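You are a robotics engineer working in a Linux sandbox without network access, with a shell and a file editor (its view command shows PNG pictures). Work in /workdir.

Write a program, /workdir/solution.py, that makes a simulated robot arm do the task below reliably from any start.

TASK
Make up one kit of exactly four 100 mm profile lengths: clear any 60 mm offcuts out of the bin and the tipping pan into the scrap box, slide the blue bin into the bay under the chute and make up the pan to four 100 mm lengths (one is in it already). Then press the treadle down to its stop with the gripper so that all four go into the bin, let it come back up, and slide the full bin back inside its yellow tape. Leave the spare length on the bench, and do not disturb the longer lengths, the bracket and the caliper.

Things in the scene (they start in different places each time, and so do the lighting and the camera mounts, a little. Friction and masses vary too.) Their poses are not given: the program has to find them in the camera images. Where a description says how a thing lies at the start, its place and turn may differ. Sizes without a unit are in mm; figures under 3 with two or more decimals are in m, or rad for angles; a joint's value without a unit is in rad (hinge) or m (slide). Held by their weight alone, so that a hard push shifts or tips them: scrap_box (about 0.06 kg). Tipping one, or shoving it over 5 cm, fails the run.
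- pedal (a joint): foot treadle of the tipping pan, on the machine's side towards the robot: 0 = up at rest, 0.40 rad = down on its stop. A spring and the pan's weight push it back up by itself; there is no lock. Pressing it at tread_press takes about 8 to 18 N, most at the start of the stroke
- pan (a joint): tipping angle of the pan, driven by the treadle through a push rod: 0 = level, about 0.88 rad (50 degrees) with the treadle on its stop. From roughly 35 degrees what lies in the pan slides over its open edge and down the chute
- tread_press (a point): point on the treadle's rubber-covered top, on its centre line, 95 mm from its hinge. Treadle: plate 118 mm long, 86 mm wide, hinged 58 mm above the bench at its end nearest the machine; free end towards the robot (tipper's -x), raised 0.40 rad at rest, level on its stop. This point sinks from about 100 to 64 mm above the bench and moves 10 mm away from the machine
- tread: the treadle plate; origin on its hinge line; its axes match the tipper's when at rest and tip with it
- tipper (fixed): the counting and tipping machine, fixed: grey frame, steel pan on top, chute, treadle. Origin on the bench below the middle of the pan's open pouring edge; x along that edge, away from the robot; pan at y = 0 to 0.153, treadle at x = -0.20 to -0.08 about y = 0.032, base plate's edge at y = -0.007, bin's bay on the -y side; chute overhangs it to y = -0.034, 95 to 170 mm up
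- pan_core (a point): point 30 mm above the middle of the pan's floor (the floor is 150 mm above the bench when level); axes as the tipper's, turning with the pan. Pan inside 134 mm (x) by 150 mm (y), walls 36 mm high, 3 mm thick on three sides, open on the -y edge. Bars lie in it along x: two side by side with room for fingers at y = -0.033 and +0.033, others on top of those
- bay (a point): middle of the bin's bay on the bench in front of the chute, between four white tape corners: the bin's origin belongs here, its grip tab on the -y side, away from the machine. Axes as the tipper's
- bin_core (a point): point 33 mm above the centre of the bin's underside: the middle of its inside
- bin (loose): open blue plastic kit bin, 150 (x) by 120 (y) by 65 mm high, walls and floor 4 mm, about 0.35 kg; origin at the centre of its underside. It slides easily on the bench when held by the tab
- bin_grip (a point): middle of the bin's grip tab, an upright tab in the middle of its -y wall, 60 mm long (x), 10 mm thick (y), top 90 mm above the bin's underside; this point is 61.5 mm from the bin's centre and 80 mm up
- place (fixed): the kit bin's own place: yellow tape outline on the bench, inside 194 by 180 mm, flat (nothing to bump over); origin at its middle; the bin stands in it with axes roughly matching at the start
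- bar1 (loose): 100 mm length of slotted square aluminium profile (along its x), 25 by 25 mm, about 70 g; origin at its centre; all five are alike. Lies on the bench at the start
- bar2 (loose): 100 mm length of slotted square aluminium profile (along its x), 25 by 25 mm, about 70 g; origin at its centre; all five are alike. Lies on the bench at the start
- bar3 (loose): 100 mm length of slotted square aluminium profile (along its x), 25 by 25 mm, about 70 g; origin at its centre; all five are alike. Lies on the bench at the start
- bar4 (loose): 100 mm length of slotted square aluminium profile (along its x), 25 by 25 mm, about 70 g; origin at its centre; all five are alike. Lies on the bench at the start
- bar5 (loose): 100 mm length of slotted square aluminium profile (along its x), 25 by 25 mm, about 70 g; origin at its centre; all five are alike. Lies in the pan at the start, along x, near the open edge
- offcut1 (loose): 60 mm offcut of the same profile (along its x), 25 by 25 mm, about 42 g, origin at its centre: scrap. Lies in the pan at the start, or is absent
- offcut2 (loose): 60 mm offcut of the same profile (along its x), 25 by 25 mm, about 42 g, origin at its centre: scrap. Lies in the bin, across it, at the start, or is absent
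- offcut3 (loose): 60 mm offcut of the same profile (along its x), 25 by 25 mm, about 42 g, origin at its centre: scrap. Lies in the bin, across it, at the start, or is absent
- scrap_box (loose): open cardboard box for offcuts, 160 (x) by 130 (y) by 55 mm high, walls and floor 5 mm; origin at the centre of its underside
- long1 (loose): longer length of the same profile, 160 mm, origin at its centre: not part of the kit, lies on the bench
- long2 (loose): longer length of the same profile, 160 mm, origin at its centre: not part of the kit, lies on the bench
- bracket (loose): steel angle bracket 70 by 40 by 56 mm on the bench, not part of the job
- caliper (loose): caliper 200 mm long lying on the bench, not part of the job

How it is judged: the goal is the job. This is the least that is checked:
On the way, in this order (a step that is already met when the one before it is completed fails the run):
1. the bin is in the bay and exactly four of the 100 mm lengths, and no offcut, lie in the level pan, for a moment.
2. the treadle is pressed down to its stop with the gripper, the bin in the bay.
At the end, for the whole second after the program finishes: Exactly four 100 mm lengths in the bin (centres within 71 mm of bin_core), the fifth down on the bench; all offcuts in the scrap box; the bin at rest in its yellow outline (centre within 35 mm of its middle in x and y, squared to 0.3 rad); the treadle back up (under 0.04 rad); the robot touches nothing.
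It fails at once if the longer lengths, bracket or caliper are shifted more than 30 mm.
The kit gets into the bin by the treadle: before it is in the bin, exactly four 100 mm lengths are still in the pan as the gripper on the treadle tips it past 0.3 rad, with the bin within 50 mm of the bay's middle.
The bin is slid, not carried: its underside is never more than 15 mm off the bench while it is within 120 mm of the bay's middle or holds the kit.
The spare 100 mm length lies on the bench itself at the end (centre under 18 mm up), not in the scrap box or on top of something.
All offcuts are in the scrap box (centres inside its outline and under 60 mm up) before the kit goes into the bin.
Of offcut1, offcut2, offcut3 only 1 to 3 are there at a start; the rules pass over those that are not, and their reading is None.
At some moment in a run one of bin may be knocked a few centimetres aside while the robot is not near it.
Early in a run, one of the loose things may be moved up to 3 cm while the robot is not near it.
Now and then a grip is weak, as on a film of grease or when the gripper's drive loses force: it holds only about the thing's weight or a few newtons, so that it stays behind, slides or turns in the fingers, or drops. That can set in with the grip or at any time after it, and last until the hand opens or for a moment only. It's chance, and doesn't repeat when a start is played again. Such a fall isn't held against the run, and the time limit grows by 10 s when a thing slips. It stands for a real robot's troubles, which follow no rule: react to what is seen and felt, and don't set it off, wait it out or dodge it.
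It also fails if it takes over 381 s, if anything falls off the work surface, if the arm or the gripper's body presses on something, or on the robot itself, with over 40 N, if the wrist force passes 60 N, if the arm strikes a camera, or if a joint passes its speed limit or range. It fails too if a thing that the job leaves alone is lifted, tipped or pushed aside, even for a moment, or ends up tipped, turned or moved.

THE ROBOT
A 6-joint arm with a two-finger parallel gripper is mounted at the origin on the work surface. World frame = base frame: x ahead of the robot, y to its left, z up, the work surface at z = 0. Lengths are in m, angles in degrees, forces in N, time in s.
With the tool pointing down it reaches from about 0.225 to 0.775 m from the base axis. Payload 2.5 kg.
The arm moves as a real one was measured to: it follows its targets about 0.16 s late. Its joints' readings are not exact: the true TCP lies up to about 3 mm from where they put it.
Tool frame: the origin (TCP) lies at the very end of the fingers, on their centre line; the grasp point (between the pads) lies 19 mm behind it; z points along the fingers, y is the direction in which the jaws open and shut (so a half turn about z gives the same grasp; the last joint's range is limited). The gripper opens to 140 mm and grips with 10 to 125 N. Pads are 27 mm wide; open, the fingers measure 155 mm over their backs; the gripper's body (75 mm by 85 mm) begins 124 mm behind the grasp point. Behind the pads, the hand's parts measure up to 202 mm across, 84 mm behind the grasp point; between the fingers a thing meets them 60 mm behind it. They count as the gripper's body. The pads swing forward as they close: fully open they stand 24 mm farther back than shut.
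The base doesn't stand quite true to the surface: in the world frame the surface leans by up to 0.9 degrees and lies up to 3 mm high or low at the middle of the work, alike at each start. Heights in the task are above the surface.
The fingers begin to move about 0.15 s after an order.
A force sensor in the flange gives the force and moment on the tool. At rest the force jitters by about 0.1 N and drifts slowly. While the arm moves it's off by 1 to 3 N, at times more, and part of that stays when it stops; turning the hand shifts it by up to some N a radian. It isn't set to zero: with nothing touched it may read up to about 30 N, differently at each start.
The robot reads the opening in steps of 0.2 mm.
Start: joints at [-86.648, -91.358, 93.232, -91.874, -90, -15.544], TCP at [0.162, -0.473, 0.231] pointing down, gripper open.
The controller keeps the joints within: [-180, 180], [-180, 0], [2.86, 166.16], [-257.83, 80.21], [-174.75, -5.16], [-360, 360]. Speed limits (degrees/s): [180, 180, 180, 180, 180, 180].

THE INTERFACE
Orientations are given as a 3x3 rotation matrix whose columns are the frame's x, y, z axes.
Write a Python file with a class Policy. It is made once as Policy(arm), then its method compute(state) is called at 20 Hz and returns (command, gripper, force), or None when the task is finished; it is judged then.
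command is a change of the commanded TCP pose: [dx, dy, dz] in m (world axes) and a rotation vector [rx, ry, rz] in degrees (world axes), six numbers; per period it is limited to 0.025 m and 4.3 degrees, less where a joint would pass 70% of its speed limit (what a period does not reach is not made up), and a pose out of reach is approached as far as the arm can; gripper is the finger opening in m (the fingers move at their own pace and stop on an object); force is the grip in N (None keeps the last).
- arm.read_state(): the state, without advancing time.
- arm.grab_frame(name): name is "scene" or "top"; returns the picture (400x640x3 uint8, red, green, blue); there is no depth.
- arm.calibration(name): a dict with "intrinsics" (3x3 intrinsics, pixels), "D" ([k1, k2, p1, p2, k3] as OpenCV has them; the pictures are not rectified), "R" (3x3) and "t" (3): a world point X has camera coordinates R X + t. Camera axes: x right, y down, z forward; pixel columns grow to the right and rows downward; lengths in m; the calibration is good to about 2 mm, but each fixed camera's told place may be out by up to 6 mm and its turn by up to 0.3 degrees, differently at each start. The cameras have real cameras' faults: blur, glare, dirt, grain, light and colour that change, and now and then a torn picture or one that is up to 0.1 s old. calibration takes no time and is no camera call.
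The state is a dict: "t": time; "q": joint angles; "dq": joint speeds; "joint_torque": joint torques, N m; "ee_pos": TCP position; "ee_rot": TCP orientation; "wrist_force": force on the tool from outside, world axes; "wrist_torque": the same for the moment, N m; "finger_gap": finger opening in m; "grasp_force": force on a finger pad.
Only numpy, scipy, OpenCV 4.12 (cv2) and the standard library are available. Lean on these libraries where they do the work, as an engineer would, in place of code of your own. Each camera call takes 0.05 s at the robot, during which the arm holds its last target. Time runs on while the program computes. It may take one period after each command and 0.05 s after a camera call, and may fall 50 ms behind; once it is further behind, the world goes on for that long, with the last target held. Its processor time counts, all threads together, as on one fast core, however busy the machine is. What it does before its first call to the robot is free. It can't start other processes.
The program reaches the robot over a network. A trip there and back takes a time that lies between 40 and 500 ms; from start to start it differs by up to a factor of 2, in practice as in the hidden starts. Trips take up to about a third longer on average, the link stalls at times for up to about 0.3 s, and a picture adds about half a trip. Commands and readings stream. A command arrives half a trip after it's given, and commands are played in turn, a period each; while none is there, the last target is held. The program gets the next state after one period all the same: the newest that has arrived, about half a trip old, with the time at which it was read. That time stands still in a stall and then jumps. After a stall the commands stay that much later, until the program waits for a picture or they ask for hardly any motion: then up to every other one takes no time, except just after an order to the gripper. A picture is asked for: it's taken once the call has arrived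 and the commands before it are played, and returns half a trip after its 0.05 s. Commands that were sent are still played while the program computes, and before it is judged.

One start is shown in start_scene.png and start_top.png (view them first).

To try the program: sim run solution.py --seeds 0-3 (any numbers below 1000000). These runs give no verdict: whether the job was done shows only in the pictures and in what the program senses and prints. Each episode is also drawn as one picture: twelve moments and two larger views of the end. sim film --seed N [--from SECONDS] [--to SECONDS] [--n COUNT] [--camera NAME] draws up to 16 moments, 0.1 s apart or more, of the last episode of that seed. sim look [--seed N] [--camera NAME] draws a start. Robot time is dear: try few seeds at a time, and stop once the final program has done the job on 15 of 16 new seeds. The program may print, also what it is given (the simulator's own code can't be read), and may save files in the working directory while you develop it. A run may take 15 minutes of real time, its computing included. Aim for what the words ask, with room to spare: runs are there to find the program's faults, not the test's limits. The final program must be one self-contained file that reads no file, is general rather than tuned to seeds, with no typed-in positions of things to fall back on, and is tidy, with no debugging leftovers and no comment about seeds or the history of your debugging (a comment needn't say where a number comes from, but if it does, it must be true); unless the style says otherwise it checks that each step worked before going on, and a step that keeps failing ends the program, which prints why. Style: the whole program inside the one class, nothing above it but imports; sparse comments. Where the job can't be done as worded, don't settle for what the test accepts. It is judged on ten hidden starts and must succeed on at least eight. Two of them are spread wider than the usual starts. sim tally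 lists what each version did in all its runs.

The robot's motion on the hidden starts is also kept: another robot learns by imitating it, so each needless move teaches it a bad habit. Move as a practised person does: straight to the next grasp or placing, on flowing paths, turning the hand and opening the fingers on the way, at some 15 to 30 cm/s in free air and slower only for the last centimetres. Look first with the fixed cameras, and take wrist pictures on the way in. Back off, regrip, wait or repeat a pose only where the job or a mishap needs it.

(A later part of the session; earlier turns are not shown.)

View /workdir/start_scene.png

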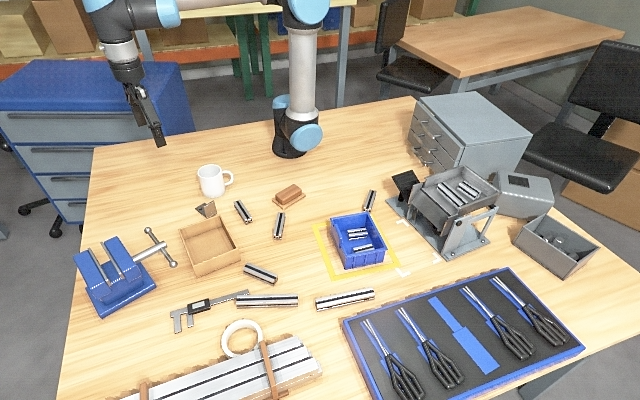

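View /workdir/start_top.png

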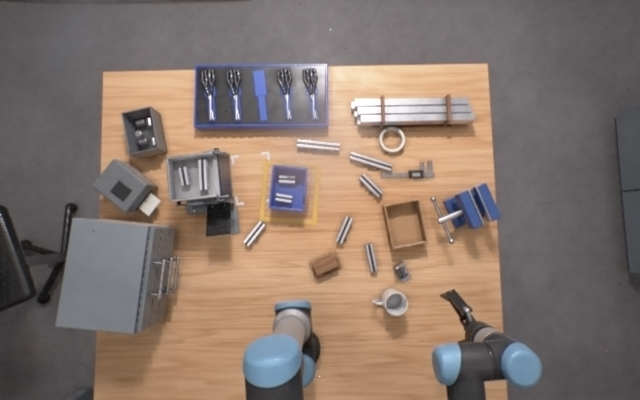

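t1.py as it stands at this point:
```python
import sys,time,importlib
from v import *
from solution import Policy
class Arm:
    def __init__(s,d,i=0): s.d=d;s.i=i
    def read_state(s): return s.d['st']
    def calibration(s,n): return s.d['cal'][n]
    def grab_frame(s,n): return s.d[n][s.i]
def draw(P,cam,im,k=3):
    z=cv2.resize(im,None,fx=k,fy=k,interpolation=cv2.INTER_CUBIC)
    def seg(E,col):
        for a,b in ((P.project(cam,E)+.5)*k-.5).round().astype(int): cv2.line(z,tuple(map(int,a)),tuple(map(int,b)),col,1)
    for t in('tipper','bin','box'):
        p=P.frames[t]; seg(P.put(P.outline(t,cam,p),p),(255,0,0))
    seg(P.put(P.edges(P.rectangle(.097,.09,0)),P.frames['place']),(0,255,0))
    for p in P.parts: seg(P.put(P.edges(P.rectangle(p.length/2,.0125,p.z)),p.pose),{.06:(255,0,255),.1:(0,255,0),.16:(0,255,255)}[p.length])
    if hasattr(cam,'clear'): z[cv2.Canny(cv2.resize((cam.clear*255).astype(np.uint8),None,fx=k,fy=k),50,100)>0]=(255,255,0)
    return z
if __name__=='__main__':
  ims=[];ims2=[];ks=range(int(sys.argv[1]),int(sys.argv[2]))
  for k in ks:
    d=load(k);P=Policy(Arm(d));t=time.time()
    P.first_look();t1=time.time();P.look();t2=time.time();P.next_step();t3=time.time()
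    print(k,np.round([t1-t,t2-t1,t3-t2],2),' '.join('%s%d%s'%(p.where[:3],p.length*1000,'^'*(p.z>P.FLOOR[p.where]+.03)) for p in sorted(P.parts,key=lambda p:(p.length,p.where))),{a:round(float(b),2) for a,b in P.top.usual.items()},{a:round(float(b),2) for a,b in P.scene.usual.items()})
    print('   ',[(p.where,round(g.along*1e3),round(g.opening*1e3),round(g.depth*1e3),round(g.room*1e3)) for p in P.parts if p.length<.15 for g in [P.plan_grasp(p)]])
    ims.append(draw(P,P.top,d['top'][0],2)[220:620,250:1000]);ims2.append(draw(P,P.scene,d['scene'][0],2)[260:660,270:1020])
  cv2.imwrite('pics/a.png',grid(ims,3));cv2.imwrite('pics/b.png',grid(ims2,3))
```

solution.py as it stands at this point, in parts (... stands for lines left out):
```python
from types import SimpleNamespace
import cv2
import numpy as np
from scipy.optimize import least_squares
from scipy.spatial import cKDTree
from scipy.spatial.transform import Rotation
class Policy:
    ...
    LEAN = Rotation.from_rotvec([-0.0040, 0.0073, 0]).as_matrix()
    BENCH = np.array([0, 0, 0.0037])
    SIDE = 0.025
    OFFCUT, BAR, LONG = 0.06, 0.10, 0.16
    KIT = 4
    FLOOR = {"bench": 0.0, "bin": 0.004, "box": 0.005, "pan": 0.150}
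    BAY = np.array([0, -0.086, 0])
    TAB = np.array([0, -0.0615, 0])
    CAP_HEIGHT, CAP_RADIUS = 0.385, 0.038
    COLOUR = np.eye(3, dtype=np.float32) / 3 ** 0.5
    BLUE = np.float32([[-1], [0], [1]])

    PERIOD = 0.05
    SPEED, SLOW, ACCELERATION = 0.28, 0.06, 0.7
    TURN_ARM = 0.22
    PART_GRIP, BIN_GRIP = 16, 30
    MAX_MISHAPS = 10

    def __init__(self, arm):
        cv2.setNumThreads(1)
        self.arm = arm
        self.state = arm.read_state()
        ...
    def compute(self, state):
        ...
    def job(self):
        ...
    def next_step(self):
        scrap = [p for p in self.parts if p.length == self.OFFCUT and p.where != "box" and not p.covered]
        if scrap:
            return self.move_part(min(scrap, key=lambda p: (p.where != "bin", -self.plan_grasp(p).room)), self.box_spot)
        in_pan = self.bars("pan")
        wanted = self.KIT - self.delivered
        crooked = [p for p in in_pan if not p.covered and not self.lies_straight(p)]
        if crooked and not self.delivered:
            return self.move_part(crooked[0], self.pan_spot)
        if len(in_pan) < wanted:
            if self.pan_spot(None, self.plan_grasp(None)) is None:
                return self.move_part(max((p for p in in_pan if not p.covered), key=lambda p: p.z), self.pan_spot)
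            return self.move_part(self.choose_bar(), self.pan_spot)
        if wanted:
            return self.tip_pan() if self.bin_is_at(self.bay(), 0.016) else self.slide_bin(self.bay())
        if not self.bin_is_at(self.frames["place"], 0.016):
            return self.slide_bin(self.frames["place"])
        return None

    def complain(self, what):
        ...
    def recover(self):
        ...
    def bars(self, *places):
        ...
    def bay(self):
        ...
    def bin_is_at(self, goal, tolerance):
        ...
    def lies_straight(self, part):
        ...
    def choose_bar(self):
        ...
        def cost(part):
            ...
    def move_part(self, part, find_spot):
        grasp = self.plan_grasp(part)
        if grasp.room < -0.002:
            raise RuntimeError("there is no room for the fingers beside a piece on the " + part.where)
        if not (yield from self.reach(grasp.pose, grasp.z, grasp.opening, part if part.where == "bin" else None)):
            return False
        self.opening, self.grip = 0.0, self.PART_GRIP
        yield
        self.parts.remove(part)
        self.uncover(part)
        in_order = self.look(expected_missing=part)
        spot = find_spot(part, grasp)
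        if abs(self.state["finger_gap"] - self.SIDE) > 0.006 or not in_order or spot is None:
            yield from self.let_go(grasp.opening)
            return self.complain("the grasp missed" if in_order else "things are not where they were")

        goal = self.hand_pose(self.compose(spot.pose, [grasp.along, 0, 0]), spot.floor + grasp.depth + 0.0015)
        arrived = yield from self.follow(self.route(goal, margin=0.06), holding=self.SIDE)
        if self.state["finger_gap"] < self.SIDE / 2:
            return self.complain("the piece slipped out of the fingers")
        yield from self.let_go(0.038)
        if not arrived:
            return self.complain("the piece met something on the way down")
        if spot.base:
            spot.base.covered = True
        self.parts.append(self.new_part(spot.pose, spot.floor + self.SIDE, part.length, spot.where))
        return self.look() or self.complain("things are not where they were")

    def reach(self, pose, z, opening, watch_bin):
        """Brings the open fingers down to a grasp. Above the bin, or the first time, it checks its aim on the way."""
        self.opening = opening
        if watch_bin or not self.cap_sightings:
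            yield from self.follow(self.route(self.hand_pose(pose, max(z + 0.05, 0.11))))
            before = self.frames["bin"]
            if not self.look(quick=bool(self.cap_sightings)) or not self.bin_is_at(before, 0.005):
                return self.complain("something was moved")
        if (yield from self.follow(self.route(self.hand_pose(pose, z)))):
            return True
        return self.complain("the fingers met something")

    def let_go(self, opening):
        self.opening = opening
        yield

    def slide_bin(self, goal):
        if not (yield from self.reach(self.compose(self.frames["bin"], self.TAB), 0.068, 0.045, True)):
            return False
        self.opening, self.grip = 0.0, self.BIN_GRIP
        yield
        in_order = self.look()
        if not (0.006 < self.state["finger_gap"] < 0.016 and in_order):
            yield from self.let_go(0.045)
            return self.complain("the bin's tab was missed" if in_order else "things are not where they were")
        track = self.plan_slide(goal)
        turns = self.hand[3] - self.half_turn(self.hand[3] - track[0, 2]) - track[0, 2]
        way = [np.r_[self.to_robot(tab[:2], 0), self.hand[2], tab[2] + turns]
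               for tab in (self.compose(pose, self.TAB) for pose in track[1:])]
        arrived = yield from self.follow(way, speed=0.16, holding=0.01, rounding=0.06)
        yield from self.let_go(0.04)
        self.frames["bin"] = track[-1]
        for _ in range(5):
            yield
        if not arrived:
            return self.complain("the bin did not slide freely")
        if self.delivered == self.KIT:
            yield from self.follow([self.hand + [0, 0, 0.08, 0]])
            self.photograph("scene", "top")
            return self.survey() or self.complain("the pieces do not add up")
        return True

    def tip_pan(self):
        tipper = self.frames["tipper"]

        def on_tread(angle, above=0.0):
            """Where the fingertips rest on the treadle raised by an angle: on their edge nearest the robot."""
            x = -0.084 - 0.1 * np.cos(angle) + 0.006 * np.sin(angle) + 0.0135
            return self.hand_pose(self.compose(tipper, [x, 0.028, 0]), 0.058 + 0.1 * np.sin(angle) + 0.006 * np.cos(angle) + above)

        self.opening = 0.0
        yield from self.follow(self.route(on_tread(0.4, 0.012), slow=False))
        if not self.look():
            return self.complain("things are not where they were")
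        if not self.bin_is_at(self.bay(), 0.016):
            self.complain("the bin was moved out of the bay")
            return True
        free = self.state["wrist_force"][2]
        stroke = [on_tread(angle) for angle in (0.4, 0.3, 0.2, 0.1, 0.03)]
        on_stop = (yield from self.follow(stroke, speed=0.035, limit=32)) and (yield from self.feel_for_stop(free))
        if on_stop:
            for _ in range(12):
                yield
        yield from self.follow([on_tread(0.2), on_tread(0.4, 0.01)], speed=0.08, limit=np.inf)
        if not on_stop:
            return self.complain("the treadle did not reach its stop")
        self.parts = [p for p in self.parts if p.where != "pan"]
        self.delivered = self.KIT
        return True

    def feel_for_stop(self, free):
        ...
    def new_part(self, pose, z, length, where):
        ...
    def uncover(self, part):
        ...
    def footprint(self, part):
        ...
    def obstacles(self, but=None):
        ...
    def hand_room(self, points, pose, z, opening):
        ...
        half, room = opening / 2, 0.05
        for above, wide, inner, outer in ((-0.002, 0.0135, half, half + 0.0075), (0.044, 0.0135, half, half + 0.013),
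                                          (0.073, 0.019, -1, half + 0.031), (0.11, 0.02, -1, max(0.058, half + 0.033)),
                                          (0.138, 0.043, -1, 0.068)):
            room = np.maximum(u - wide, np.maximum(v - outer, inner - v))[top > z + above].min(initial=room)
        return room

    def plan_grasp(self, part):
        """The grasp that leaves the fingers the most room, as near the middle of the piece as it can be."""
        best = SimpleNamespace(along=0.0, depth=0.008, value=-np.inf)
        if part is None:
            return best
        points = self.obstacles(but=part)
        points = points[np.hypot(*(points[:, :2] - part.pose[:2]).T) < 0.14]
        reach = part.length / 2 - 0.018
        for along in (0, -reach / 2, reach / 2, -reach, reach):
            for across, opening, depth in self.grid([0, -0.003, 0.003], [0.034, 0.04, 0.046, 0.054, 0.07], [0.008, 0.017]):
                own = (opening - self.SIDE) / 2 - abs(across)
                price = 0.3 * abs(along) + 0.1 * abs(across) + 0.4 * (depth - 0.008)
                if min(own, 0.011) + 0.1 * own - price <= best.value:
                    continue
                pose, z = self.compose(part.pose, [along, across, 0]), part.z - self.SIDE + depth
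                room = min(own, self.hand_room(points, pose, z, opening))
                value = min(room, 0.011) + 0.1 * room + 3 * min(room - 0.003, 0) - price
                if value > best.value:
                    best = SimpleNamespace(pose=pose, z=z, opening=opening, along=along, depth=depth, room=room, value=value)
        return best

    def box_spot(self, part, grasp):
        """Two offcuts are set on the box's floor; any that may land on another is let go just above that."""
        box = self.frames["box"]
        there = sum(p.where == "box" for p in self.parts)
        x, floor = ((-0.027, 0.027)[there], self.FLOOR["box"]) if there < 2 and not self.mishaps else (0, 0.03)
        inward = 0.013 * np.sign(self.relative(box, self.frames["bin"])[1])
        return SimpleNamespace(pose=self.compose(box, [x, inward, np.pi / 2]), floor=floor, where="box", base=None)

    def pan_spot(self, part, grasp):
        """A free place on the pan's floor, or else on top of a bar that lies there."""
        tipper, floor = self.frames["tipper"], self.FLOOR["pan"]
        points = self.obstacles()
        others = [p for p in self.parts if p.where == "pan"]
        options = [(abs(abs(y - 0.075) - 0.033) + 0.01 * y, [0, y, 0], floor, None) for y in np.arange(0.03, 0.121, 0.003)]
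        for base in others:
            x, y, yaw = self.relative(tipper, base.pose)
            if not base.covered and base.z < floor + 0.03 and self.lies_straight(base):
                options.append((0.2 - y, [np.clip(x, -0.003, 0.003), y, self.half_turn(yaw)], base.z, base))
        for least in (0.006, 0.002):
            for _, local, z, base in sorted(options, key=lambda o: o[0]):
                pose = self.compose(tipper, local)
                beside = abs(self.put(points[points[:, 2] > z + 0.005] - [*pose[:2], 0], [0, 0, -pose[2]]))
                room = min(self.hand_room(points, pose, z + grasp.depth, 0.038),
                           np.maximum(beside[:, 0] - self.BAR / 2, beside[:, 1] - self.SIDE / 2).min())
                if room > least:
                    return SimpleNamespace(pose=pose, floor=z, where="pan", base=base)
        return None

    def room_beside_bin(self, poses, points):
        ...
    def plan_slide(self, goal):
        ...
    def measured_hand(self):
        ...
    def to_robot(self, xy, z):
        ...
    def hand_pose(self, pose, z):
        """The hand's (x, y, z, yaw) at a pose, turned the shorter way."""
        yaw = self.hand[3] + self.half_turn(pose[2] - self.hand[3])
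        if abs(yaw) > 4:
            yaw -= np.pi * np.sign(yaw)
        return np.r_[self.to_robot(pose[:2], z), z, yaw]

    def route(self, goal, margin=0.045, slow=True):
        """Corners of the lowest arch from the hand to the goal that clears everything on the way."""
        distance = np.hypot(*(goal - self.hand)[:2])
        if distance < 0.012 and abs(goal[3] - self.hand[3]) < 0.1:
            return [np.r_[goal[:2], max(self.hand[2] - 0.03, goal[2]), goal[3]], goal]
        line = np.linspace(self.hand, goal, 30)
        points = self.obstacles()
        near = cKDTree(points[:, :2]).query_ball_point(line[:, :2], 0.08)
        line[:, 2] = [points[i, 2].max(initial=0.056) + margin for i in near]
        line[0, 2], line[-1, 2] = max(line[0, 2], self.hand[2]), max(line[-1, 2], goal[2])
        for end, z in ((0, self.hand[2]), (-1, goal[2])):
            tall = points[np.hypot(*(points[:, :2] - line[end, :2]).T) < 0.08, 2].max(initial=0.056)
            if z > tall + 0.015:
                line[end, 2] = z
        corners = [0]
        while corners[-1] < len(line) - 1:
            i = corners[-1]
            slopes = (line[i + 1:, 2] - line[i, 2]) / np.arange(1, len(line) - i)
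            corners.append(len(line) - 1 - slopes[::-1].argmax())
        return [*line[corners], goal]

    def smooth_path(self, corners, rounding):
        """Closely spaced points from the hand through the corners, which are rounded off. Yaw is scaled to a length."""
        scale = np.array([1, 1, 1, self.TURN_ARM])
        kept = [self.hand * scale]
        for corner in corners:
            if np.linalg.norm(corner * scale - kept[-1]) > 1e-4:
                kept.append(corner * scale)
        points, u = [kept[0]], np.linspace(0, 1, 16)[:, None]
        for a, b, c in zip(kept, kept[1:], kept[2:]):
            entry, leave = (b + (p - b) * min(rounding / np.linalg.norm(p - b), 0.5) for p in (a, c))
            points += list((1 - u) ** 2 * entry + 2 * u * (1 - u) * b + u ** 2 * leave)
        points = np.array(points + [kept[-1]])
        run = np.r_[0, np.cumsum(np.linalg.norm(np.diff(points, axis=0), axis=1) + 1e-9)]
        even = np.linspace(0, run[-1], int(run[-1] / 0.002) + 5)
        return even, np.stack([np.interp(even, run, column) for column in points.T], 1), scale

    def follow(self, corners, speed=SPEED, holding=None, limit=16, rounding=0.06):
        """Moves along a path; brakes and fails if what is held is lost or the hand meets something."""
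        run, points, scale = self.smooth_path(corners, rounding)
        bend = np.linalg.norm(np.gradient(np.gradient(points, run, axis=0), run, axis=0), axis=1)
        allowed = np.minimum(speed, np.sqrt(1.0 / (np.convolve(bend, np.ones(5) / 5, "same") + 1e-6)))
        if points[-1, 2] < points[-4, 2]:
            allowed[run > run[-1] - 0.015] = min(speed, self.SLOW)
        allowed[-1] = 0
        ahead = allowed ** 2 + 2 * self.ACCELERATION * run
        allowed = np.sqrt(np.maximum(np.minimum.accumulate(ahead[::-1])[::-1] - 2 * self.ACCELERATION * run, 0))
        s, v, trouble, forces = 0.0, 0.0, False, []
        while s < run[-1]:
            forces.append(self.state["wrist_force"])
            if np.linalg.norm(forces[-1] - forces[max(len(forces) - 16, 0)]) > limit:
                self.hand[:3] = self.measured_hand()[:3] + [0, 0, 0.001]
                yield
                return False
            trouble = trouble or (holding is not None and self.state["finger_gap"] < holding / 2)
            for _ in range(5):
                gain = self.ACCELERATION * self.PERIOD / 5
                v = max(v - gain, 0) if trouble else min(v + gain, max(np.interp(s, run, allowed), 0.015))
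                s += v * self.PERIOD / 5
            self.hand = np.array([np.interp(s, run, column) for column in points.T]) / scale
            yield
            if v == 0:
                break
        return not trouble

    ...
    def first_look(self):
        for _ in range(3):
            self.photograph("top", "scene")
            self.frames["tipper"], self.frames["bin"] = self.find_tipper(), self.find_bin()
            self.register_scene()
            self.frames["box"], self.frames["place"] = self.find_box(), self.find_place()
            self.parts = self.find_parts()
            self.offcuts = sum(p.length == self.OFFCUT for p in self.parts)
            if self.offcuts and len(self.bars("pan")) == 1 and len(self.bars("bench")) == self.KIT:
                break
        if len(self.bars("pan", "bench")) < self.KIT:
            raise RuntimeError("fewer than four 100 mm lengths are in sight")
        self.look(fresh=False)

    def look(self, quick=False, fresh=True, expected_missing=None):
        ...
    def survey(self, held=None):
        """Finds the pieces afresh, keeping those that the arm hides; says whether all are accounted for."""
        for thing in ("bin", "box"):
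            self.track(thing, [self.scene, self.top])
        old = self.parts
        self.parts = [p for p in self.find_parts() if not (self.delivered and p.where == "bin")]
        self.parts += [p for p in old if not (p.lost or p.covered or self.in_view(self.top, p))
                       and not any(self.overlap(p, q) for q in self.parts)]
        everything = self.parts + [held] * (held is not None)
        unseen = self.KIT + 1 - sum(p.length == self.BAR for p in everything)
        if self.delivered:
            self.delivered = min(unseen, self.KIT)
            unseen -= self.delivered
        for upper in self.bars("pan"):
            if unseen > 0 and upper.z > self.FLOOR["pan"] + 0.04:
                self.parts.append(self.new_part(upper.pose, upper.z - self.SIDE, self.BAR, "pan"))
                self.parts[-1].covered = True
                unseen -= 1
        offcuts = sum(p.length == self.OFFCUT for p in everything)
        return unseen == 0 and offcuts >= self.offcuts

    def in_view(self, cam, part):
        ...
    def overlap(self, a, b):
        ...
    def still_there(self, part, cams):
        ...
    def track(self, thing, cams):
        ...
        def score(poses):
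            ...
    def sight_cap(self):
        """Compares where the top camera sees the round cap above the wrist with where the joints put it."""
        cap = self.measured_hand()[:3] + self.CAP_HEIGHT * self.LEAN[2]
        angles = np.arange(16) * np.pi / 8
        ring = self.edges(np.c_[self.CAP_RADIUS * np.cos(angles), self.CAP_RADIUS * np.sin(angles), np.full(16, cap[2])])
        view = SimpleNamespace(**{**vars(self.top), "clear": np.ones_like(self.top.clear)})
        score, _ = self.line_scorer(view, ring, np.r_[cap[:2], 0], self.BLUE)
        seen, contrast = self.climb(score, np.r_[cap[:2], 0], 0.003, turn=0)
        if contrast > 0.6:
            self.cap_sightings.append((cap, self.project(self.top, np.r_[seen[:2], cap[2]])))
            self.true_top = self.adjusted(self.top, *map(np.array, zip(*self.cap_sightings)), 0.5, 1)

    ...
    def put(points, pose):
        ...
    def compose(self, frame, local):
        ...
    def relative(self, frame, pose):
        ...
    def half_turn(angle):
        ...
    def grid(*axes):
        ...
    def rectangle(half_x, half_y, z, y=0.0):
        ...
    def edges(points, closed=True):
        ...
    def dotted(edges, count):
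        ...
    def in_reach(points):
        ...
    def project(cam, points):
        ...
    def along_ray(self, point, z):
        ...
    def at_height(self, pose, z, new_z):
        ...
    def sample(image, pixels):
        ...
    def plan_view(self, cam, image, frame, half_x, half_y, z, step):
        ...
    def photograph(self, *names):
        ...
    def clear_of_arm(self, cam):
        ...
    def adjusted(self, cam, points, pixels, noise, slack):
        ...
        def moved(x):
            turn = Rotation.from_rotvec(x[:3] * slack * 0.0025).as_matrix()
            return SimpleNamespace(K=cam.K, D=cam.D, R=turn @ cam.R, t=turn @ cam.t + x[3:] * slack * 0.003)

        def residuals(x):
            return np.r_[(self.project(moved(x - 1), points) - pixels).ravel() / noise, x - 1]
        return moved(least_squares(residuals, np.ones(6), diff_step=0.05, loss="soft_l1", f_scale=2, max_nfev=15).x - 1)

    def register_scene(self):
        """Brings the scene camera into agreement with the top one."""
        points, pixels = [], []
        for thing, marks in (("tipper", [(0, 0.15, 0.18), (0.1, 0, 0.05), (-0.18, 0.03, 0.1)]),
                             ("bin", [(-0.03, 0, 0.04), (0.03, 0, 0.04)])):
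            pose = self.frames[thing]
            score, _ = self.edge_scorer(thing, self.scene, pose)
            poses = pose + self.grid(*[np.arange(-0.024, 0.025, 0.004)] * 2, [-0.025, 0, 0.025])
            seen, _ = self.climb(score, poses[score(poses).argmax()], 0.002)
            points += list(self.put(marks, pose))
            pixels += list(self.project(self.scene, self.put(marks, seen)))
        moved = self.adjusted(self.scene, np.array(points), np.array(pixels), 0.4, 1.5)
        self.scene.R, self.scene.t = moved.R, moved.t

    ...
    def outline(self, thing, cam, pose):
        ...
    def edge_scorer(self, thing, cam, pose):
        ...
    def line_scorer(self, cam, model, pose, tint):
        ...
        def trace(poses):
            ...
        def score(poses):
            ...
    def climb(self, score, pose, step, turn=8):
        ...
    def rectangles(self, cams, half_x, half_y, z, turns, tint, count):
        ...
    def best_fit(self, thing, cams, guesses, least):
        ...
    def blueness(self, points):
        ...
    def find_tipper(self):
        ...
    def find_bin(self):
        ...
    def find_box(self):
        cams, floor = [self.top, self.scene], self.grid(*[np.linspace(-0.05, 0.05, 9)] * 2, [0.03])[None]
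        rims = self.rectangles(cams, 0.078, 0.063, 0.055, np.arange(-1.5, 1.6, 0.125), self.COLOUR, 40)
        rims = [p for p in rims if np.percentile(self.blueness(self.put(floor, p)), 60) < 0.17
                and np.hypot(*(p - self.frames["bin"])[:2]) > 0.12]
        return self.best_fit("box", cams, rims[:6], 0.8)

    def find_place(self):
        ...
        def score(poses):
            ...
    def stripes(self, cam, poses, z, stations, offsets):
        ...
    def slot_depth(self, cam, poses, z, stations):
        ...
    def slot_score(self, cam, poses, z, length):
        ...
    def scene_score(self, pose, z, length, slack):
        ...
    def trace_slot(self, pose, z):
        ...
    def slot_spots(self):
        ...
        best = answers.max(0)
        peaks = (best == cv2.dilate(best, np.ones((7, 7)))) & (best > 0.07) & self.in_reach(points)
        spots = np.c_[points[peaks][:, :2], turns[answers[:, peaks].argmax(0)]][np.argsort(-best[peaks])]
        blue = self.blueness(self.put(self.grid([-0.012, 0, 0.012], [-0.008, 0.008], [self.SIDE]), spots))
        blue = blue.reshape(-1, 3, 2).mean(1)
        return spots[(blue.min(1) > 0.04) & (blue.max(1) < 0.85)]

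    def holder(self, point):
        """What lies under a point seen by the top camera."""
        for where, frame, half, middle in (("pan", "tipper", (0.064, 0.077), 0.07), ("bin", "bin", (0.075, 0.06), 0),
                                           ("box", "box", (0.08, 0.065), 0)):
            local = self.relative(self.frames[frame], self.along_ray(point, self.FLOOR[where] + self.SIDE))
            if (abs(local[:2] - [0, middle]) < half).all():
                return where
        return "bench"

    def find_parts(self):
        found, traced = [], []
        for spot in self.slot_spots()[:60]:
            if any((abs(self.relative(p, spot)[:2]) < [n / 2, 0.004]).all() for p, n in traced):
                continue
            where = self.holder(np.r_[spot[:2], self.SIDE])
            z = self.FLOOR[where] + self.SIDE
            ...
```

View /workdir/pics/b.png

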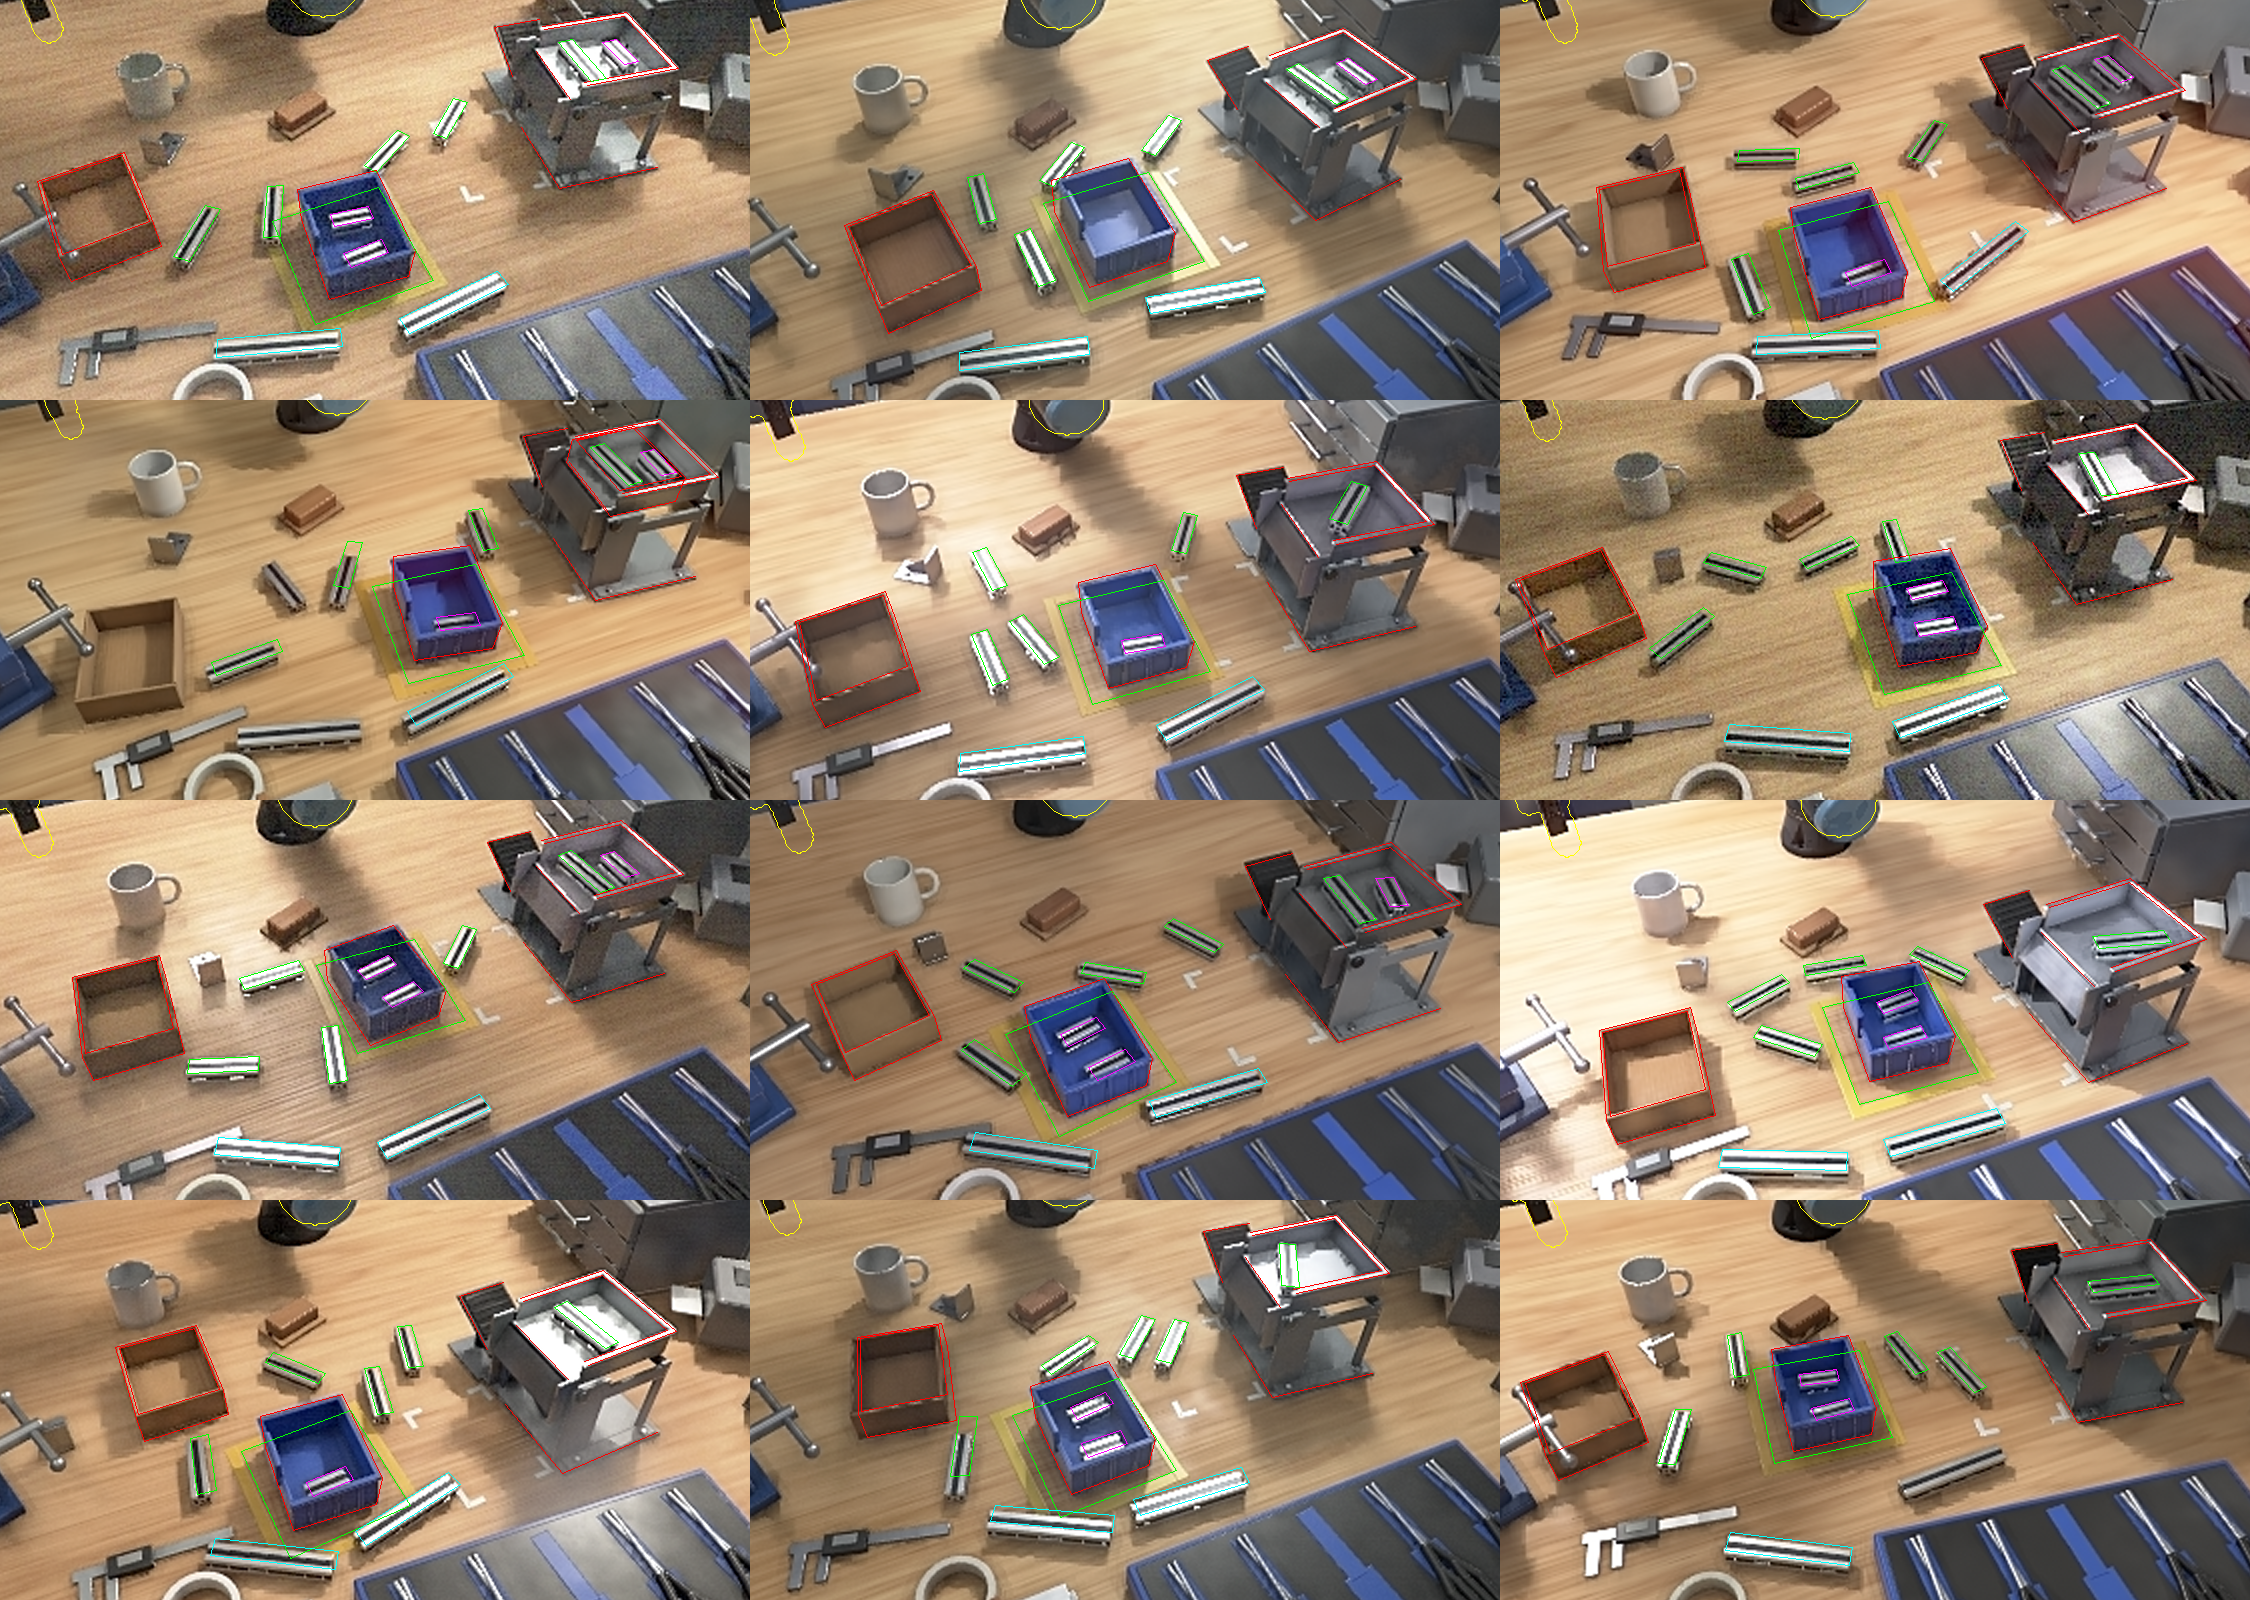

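```bash
cd /workdir; cat > ed.py <<'E'
import re
class Ed:
    def __init__(s): s.t=open('/workdir/solution.py').read()
    def rep(s,a,b):
        assert s.t.count(a)==1,(s.t.count(a),a); s.t=s.t.replace(a,b)
    def fn(s,name,new):
        m=re.search(r'^(    @staticmethod\n)?    def %s\(.*?(?=^    (def |@|# ----)|\Z)'%name,s.t,re.S|re.M); assert m,name
        s.t=s.t[:m.start()]+(new.strip('\n')+'\n\n' if new else '')+s.t[m.end():]
    def save(s): open('/workdir/solution.py','w').write(s.t.rstrip()+'\n')
E
python3 - <<'E'
from ed import Ed
e=Ed()
e.fn('adjusted','''
    def adjusted(self, cam, sightings, slack):
        """The camera moved, within its tolerance, to fit sightings (point, pixel, direction weighted by its accuracy)."""
        points, pixels, directions = map(np.array, zip(*sightings))

        def moved(x):
            turn = Rotation.from_rotvec(x[:3] * slack * 0.0025).as_matrix()
            return SimpleNamespace(K=cam.K, D=cam.D, R=turn @ cam.R, t=turn @ cam.t + x[3:] * slack * 0.003)

        def residuals(x):
            return np.r_[((self.project(moved(x - 1), points) - pixels) * directions).sum(1), x - 1]
        return moved(least_squares(residuals, np.ones(6), diff_step=0.05, loss="soft_l1", f_scale=2, max_nfev=15).x - 1)
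''')
e.fn('register_scene','''
    def register_scene(self):
        """Brings the scene camera into agreement with the top one: by the machine and the bin, then by the slots."""
        told, sightings = SimpleNamespace(**vars(self.scene)), []

        def adjust():
            moved = self.adjusted(told, sightings, 1.6)
            self.scene.R, self.scene.t = moved.R, moved.t

        for thing, weight, marks in (("tipper", 2.5, [(0, 0.15, 0.18), (0.1, 0, 0.05), (-0.18, 0.03, 0.1)]),
                                     ("bin", 1.5, [(0, 0, 0.04)])):
            pose = self.frames[thing]
            score, _ = self.edge_scorer(thing, self.scene, pose)
            poses = pose + self.grid(*[np.arange(-0.024, 0.025, 0.004)] * 2, [-0.025, 0, 0.025])
            seen, _ = self.climb(score, poses[score(poses).argmax()], 0.002)
            for point, pixel in zip(self.put(marks, pose), self.project(self.scene, self.put(marks, seen))):
                sightings += [(point, pixel, direction) for direction in weight * np.eye(2)]
        adjust()
        for part in self.find_parts(lying_flat=True):
            poses = self.compose(part.pose, self.grid([0], np.arange(-0.009, 0.0091, 0.0005), [0]))
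            scores = self.slot_score(self.scene, poses, part.z, part.length)
            if scores.max() > 1.8:
                pixel, ahead = self.project(self.scene, self.put([(0, 0, part.z), (0.01, 0, part.z)], poses[scores.argmax()]))
                across = (ahead - pixel)[::-1] * [1, -1] / np.linalg.norm(ahead - pixel)
                sightings.append((np.r_[part.pose[:2], part.z], pixel, 5 * across))
                self.parts.append(part)
        adjust()
''')
e.rep('''            self.cap_sightings.append((cap, self.project(self.top, np.r_[seen[:2], cap[2]])))
            self.true_top = self.adjusted(self.top, *map(np.array, zip(*self.cap_sightings)), 0.5, 1)''','''            pixel = self.project(self.top, np.r_[seen[:2], cap[2]])
            self.cap_sightings += [(cap, pixel, direction) for direction in 2 * np.eye(2)]
            self.true_top = self.adjusted(self.top, self.cap_sightings, 1)''')
e.rep("                self.parts.append(part)\n        adjust()","        adjust()")
e.rep("    def register_scene(self):","    def register_scene(self, parts):")
e.rep("for part in self.find_parts(lying_flat=True):","for part in parts:")
e.rep("""            self.register_scene()
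            self.frames["box"], self.frames["place"] = self.find_box(), self.find_place()
            self.parts = self.find_parts()
""","""            candidates = self.slot_candidates()
            self.register_scene(candidates)
            self.frames["box"], self.frames["place"] = self.find_box(), self.find_place()
            self.parts = self.confirmed(candidates, may_be_stacked=False)
""")
e.rep("for p in self.find_parts() if","for p in self.confirmed(self.slot_candidates()) if")
e.rep("if scores.max() > 1.8:","if part.plain and scores.max() > 1.8:")
e.fn('holder','''
    def holder(self, point):
        """What lies under a point seen by the top camera."""
        for where, thing, half, middle in (("pan", "tipper", (0.064, 0.077), 0.07), ("bin", "bin", (0.075, 0.06), 0),
                                           ("box", "box", (0.08, 0.065), 0)):
            if thing in self.frames:
                local = self.relative(self.frames[thing], self.along_ray(point, self.FLOOR[where] + self.SIDE))
                if (abs(local[:2] - [0, middle]) < half).all():
                    return where
        return "bench"
''')
e.fn('find_parts','''
    def slot_candidates(self):
        """What looks like a length of profile to the top camera."""
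        found, traced = [], []
        for spot in self.slot_spots()[:60]:
            if any((abs(self.relative(p, spot)[:2]) < [n / 2, 0.004]).all() for p, n in traced):
                continue
            where = self.holder(np.r_[spot[:2], self.SIDE])
            z = self.FLOOR[where] + self.SIDE
            pose, length, contrast = self.trace_slot(self.at_height(spot, self.SIDE, z), z)
            traced.append((self.at_height(pose, z, self.SIDE), length))
            part = self.new_part(pose, z, min((self.OFFCUT, self.BAR, self.LONG), key=lambda n: abs(n - length)), where)
            outer_left, left, right, outer_right = self.stripes(
                self.top, pose[None], z, np.linspace(-0.35, 0.35, 7) * part.length, [-0.017, -0.008, 0.008, 0.017])[0].mean(0)
            stands_out = min(left - outer_left, right - outer_right)
            misfit, lopsided = abs(length - part.length), abs(left - right)
            if contrast > 0.15 and misfit < 0.011 and lopsided < 0.3 * contrast and stands_out > -0.06:
                part.plain = stands_out > 0.2 * contrast and misfit < 0.007 and lopsided < 0.12 * contrast
                part.merit = contrast + 0.3 * stands_out
                found.append(part)
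        return [part for part in found if self.in_view(self.top, part)]

    def confirmed(self, candidates, may_be_stacked=True):
        """The candidates that are plain to see or that the scene camera sees too, which also tells their height."""
        found = []
        for part in candidates:
            score = self.scene_score(part.pose, part.z, part.length, 0.003)
            raised = self.at_height(part.pose, part.z, part.z + self.SIDE)
            raised_score = self.scene_score(raised, part.z + self.SIDE, part.length, 0.003)
            if may_be_stacked and raised_score > max(score + 0.8, 1.5):
                part.pose, part.z, score = raised, part.z + self.SIDE, raised_score
            part.merit += 0.1 * score
            if score > 1.0 or part.plain:
                found.append(part)
        parts = []
        for part in sorted(found, key=lambda p: -p.merit):
            if not any(self.overlap(part, other) for other in parts):
                parts.append(part)
        return parts
''')
e.rep("""
                and np.hypot(*(p - self.frames["bin"])[:2]) > 0.12]""","""
                and self.holder(np.r_[p[:2], 0.055]) in ("bench", "box")]""")
e.fn('plan_grasp','''
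    def plan_grasp(self, part):
        """The grasp that leaves the fingers the most room, as near the middle of the piece as it can be."""
        points = self.obstacles(but=part)
        points = points[np.hypot(*(points[:, :2] - part.pose[:2]).T) < 0.16]
        reach, z = part.length / 2 - 0.018, part.z - self.SIDE + self.DEPTH
        holds = [(along, across, 0, self.SIDE) for along in (0, -reach / 2, reach / 2, -reach, reach)
                 for across in (0, -0.003, 0.003)]
        if part.length == self.OFFCUT:
            holds += [(0, across, np.pi / 2, self.OFFCUT) for across in (0, -0.008, 0.008, -0.013, 0.013)]
        best = SimpleNamespace(value=-np.inf)
        for *offset, width in holds:
            pose = self.compose(part.pose, offset)
            price = 0.3 * abs(offset[0]) + 0.1 * abs(offset[1]) + 0.006 * offset[2]
            low_room = self.hand_room(points, pose, z, width + self.SNUG) + 0.003
            for spare in (0.045, 0.03, 0.023, 0.018, 0.014, 0.01):
                own = spare / 2 - (0 if offset[2] else abs(offset[1]))
                if min(own, 0.011) + 0.1 * own - price > best.value:
                    room = min(own, low_room, self.hand_room(points, pose, part.z - 0.007, width + spare))
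                    value = min(room, 0.011) + 0.1 * room + 3 * min(room - 0.003, 0) - price
                    if value > best.value:
                        best = SimpleNamespace(pose=pose, z=z, offset=offset, width=width, opening=width + spare,
                                               room=room, value=value)
        return best
''')
e.rep("    PART_GRIP, BIN_GRIP","    DEPTH, SNUG = 0.009, 0.006\n    PART_GRIP, BIN_GRIP")
e.rep("self.pan_spot(None, self.plan_grasp(None))","self.pan_spot()")
e.rep("def pan_spot(self, part, grasp)","def pan_spot(self)")
e.rep("def box_spot(self, part, grasp)","def box_spot(self)")
e.rep("find_spot(part, grasp)","find_spot()")
e.rep("z + grasp.depth, 0.038","z + self.DEPTH, 0.038")
e.rep("""        if not (yield from self.reach(grasp.pose, grasp.z, grasp.opening, part if part.where == "bin" else None)):
""","""        self.opening = grasp.opening
        if not (yield from self.reach(grasp.pose, grasp.z, part.where == "bin", (part.z - 0.001, grasp.width + self.SNUG))):
""")
e.rep('''abs(self.state["finger_gap"] - self.SIDE) > 0.006''','''abs(self.state["finger_gap"] - grasp.width) > 0.006''')
e.rep("self.compose(spot.pose, [grasp.along, 0, 0]), spot.floor + grasp.depth + 0.0015)","self.compose(spot.pose, [grasp.offset[0], 0, grasp.offset[2]]), spot.floor + self.DEPTH + 0.0015)")
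e.rep("holding=self.SIDE)","holding=grasp.width)")
e.rep("yield from self.let_go(0.038)","yield from self.let_go(grasp.width + 0.013)")
e.rep('''    def reach(self, pose, z, opening, watch_bin):''','''    def reach(self, pose, z, watch_bin, narrowing=None):''')
e.rep('''        self.opening = opening
        if watch_bin''','''        if watch_bin''')
e.rep("self.route(self.hand_pose(pose, z)))):","self.route(self.hand_pose(pose, z)), narrowing=narrowing)):")
e.rep('''        if not (yield from self.reach(self.compose(self.frames["bin"], self.TAB), 0.068, 0.045, True)):''','''        self.opening = 0.045
        if not (yield from self.reach(self.compose(self.frames["bin"], self.TAB), 0.068, True)):''')
e.rep("limit=16, rounding=0.06):","narrowing=None, limit=16):")
e.rep(", holding=0.01, rounding=0.06)",", holding=0.01)")
e.rep("self.smooth_path(corners, rounding)","self.smooth_path(corners)")
e.rep("def smooth_path(self, corners, rounding)","def smooth_path(self, corners, rounding=0.06)")
e.rep("run > run[-1] - 0.015]","run > run[-1] - 0.018]")
e.rep("0.28, 0.06, 0.7","0.28, 0.045, 0.7")
e.rep("""/ scale
            yield
""","""/ scale
            if narrowing and run[-1] - s < 0.03 and self.hand[2] < narrowing[0]:
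                self.opening = narrowing[1]
            yield
""")
e.rep(", slow=False))","))");e.rep("margin=0.045, slow=True","margin=0.045")
e.save()
E
sed -i 's/round(g.along\*1e3),round(g.opening\*1e3),round(g.depth\*1e3)/round(g.offset[0]*1e3),round(g.opening*1e3)/' t1.py
cat >> t1.py <<'E'
E
python3 - <<'E'
s=open('/workdir/t1.py').read()
s=s.replace("    ims.append(draw","""    a=P.best_fit('bin',[P.top],[P.frames['bin']],0);b=P.best_fit('bin',[P.scene],[P.frames['bin']],0);print('    bin scene-top',(P.relative(a,b)*1e3).round(1),[round(float(P.scene_score(p.pose,p.z,p.length,0)),1) for p in P.parts])
    ims.append(draw""",1)
open('/workdir/t1.py','w').write(s)
E
export OPENBLAS_NUM_THREADS=1; python3 t1.py 0 12
```

```text
0 [0.98 0.05 0.02] bin60 bin60 pan60 ben100 ben100 ben100 ben100 pan100 ben160 ben160 {'bin': 1.5, 'box': 1.03} {'bin': 1.71, 'box': 1.78}
    [('bench', 0, 55, 13), ('bench', 0, 48, 8), ('bin', 0, 48, 8), ('pan', 0, 48, 10), ('bench', 0, 70, 20), ('bin', 0, 43, 6), ('pan', 0, 55, 15), ('bench', 0, 70, 22)]
    bin scene-top [ -2.2   6.8 -60. ] [3.0, 2.9, 2.9, 1.7, 2.4, 2.8, 2.7, 2.2, 1.6, 2.8]
1 [1.12 0.05 0.  ] pan60 ben100 ben100 ben100 ben100 pan100 ben160 ben160 {'bin': 1.86, 'box': 0.96} {'bin': 1.39, 'box': 1.68}
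    [('bench', 0, 55, 12), ('bench', 0, 70, 16), ('pan', 0, 43, 9), ('pan', 0, 55, 15), ('bench', 0, 70, 16), ('bench', 0, 70, 22)]
    bin scene-top [-3.1 -1.3 10. ] [2.4, 2.4, 2.4, 2.3, 2.5, 2.3, 2.0, 1.3]
2 [1.52 0.06 0.02] bin60 pan60 ben100 ben100 ben100 ben100 pan100 ben160 ben160 {'bin': 1.75, 'box': 1.29} {'bin': 1.83, 'box': 1.67}
    [('pan', 0, 48, 9), ('bin', 0, 39, 4), ('bench', 0, 70, 22), ('pan', 0, 55, 15), ('bench', 0, 70, 22), ('bench', 0, 70, 22), ('bench', 0, 70, 18)]
    bin scene-top [ 1.1  8.3 10. ] [2.9, 2.8, 2.7, 2.9, 2.9, 2.8, 2.7, 2.8, 2.8]
3 [1.09 0.08 0.02] bin60 pan60 ben100 ben100 ben100 ben100 pan100 ben160 ben160 {'bin': 1.79, 'box': 1.28} {'bin': 1.64, 'box': 1.85}
    [('bench', 0, 70, 22), ('bin', 0, 35, 5), ('bench', 0, 70, 22), ('bench', 0, 70, 22), ('bench', 0, 70, 22), ('pan', 0, 55, 13), ('pan', 0, 48, 11)]
    bin scene-top [-4.8  8.7 -5. ] [2.9, 2.8, 2.9, 2.9, 2.9, 2.9, 3.0, 2.9, 2.9]
4 [1.3  0.08 0.01] bin60 ben100 ben100 ben100 ben100 pan100 ben160 ben160 {'bin': 1.82, 'box': 1.54} {'bin': 1.59, 'box': 1.82}
    [('pan', 0, 55, 15), ('bench', 0, 55, 15), ('bench', 0, 55, 15), ('bin', 0, 39, 6), ('bench', 0, 70, 18), ('bench', 0, 70, 22)]
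    bin scene-top [ -4.5   1.7 -45. ] [2.7, 2.0, 1.8, 2.4, 2.7, 2.3, 2.7, 1.0]
5 [1.23 0.06 0.02] bin60 bin60 ben100 ben100 ben100 ben100 pan100 ben160 ben160 {'bin': 1.79, 'box': 0.95} {'bin': 1.73, 'box': 2.12}
    [('bin', 0, 39, 6), ('bench', 0, 70, 20), ('bench', 0, 70, 22), ('bench', 0, 55, 15), ('bin', 0, 39, 7), ('bench', 0, 70, 22), ('pan', 0, 70, 22)]
    bin scene-top [  -1.7    3.5 -115. ] [3.0, 3.1, 3.1, 3.1, 2.8, 3.1, 3.1, 2.6, 2.5]
6 [1.39 0.08 0.03] bin60 bin60 pan60 ben100 ben100 ben100 ben100 pan100 ben160 ben160 {'bin': 1.79, 'box': 1.49} {'bin': 1.46, 'box': 2.1}
    [('pan', 0, 48, 12), ('bin', 0, 35, 5), ('bin', 0, 43, 9), ('pan', 0, 48, 11), ('bench', 0, 70, 22), ('bench', 0, 55, 15), ('bench', 0, 70, 22), ('bench', 0, 70, 22)]
    bin scene-top [ 1.2 -0.  65. ] [3.0, 2.9, 2.7, 2.8, 3.1, 2.3, 2.9, 2.3, 2.4, 1.3]
7 [1.92 0.08 0.03] bin60 bin60 pan60 ben100 ben100 ben100 ben100 pan100 ben160 ben160 {'bin': 1.8, 'box': 1.5} {'bin': 2.0, 'box': 1.65}
    [('pan', 0, 48, 12), ('pan', 0, 48, 12), ('bin', 0, 35, 5), ('bench', 0, 70, 22), ('bench', 0, 70, 22), ('bin', 0, 43, 8), ('bench', 0, 70, 17), ('bench', 0, 48, 12)]
    bin scene-top [ 2.4  6.9 25. ] [2.9, 2.7, 2.8, 2.8, 2.8, 2.9, 2.8, 2.7, 2.8, 2.8]
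8 [1.34 0.07 0.02] bin60 bin60 ben100 ben100 ben100 ben100 pan100 ben160 ben160 {'bin': 1.73, 'box': 1.72} {'bin': 1.84, 'box': 1.99}
    [('bin', 0, 39, 7), ('pan', 0, 43, 9), ('bin', 0, 35, 5), ('bench', 0, 55, 12), ('bench', 0, 70, 22), ('bench', 0, 70, 19), ('bench', 0, 70, 18)]
    bin scene-top [-3.2  1.  -5. ] [2.9, 3.0, 3.0, 2.9, 3.0, 3.1, 2.8, 3.0, 2.8]
9 [1.76 0.06 0.01] bin60 ben100 ben100 ben100 ben100 pan100 ben160 ben160 {'bin': 1.69, 'box': 1.21} {'bin': 1.9, 'box': 2.13}
    [('bin', 0, 43, 6), ('bench', 0, 70, 22), ('bench', 0, 70, 18), ('bench', 0, 70, 22), ('bench', 0, 55, 13), ('pan', 0, 70, 22)]
    bin scene-top [ -2.5   7.5 -25. ] [2.7, 2.9, 2.9, 2.9, 2.9, 2.6, 2.9, 1.6]
10 [1.21 0.08 0.02] bin60 bin60 ben100 ben100 ben100 ben100 pan100 ben160 ben160 {'bin': 1.83, 'box': 1.53} {'bin': 1.44, 'box': 1.91}
    [('bench', 0, 70, 22), ('bin', 0, 39, 6), ('pan', 0, 70, 22), ('bin', 0, 39, 7), ('bench', 0, 70, 18), ('bench', 0, 48, 12), ('bench', 0, 48, 12)]
    bin scene-top [  -6.6    4.7 -105. ] [2.7, 2.2, 1.7, 2.7, 2.1, 2.6, 1.7, 1.5, 0.9]
11 [1.15 0.04 0.02] bin60 bin60 ben100 ben100 ben100 ben100 pan100 ben160 {'bin': 1.28, 'box': 0.94} {'bin': 1.99, 'box': 2.05}
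    [('pan', 0, 70, 22), ('bench', 0, 70, 13), ('bench', 0, 55, 12), ('bin', 0, 48, 8), ('bin', 0, 43, 6), ('bench', 0, 48, 12), ('bench', 0, 70, 22)]
    bin scene-top [  3.5   2.8 -20. ] [2.7, 2.6, 2.8, 2.9, 2.5, 2.7, 2.5, 2.8]
```

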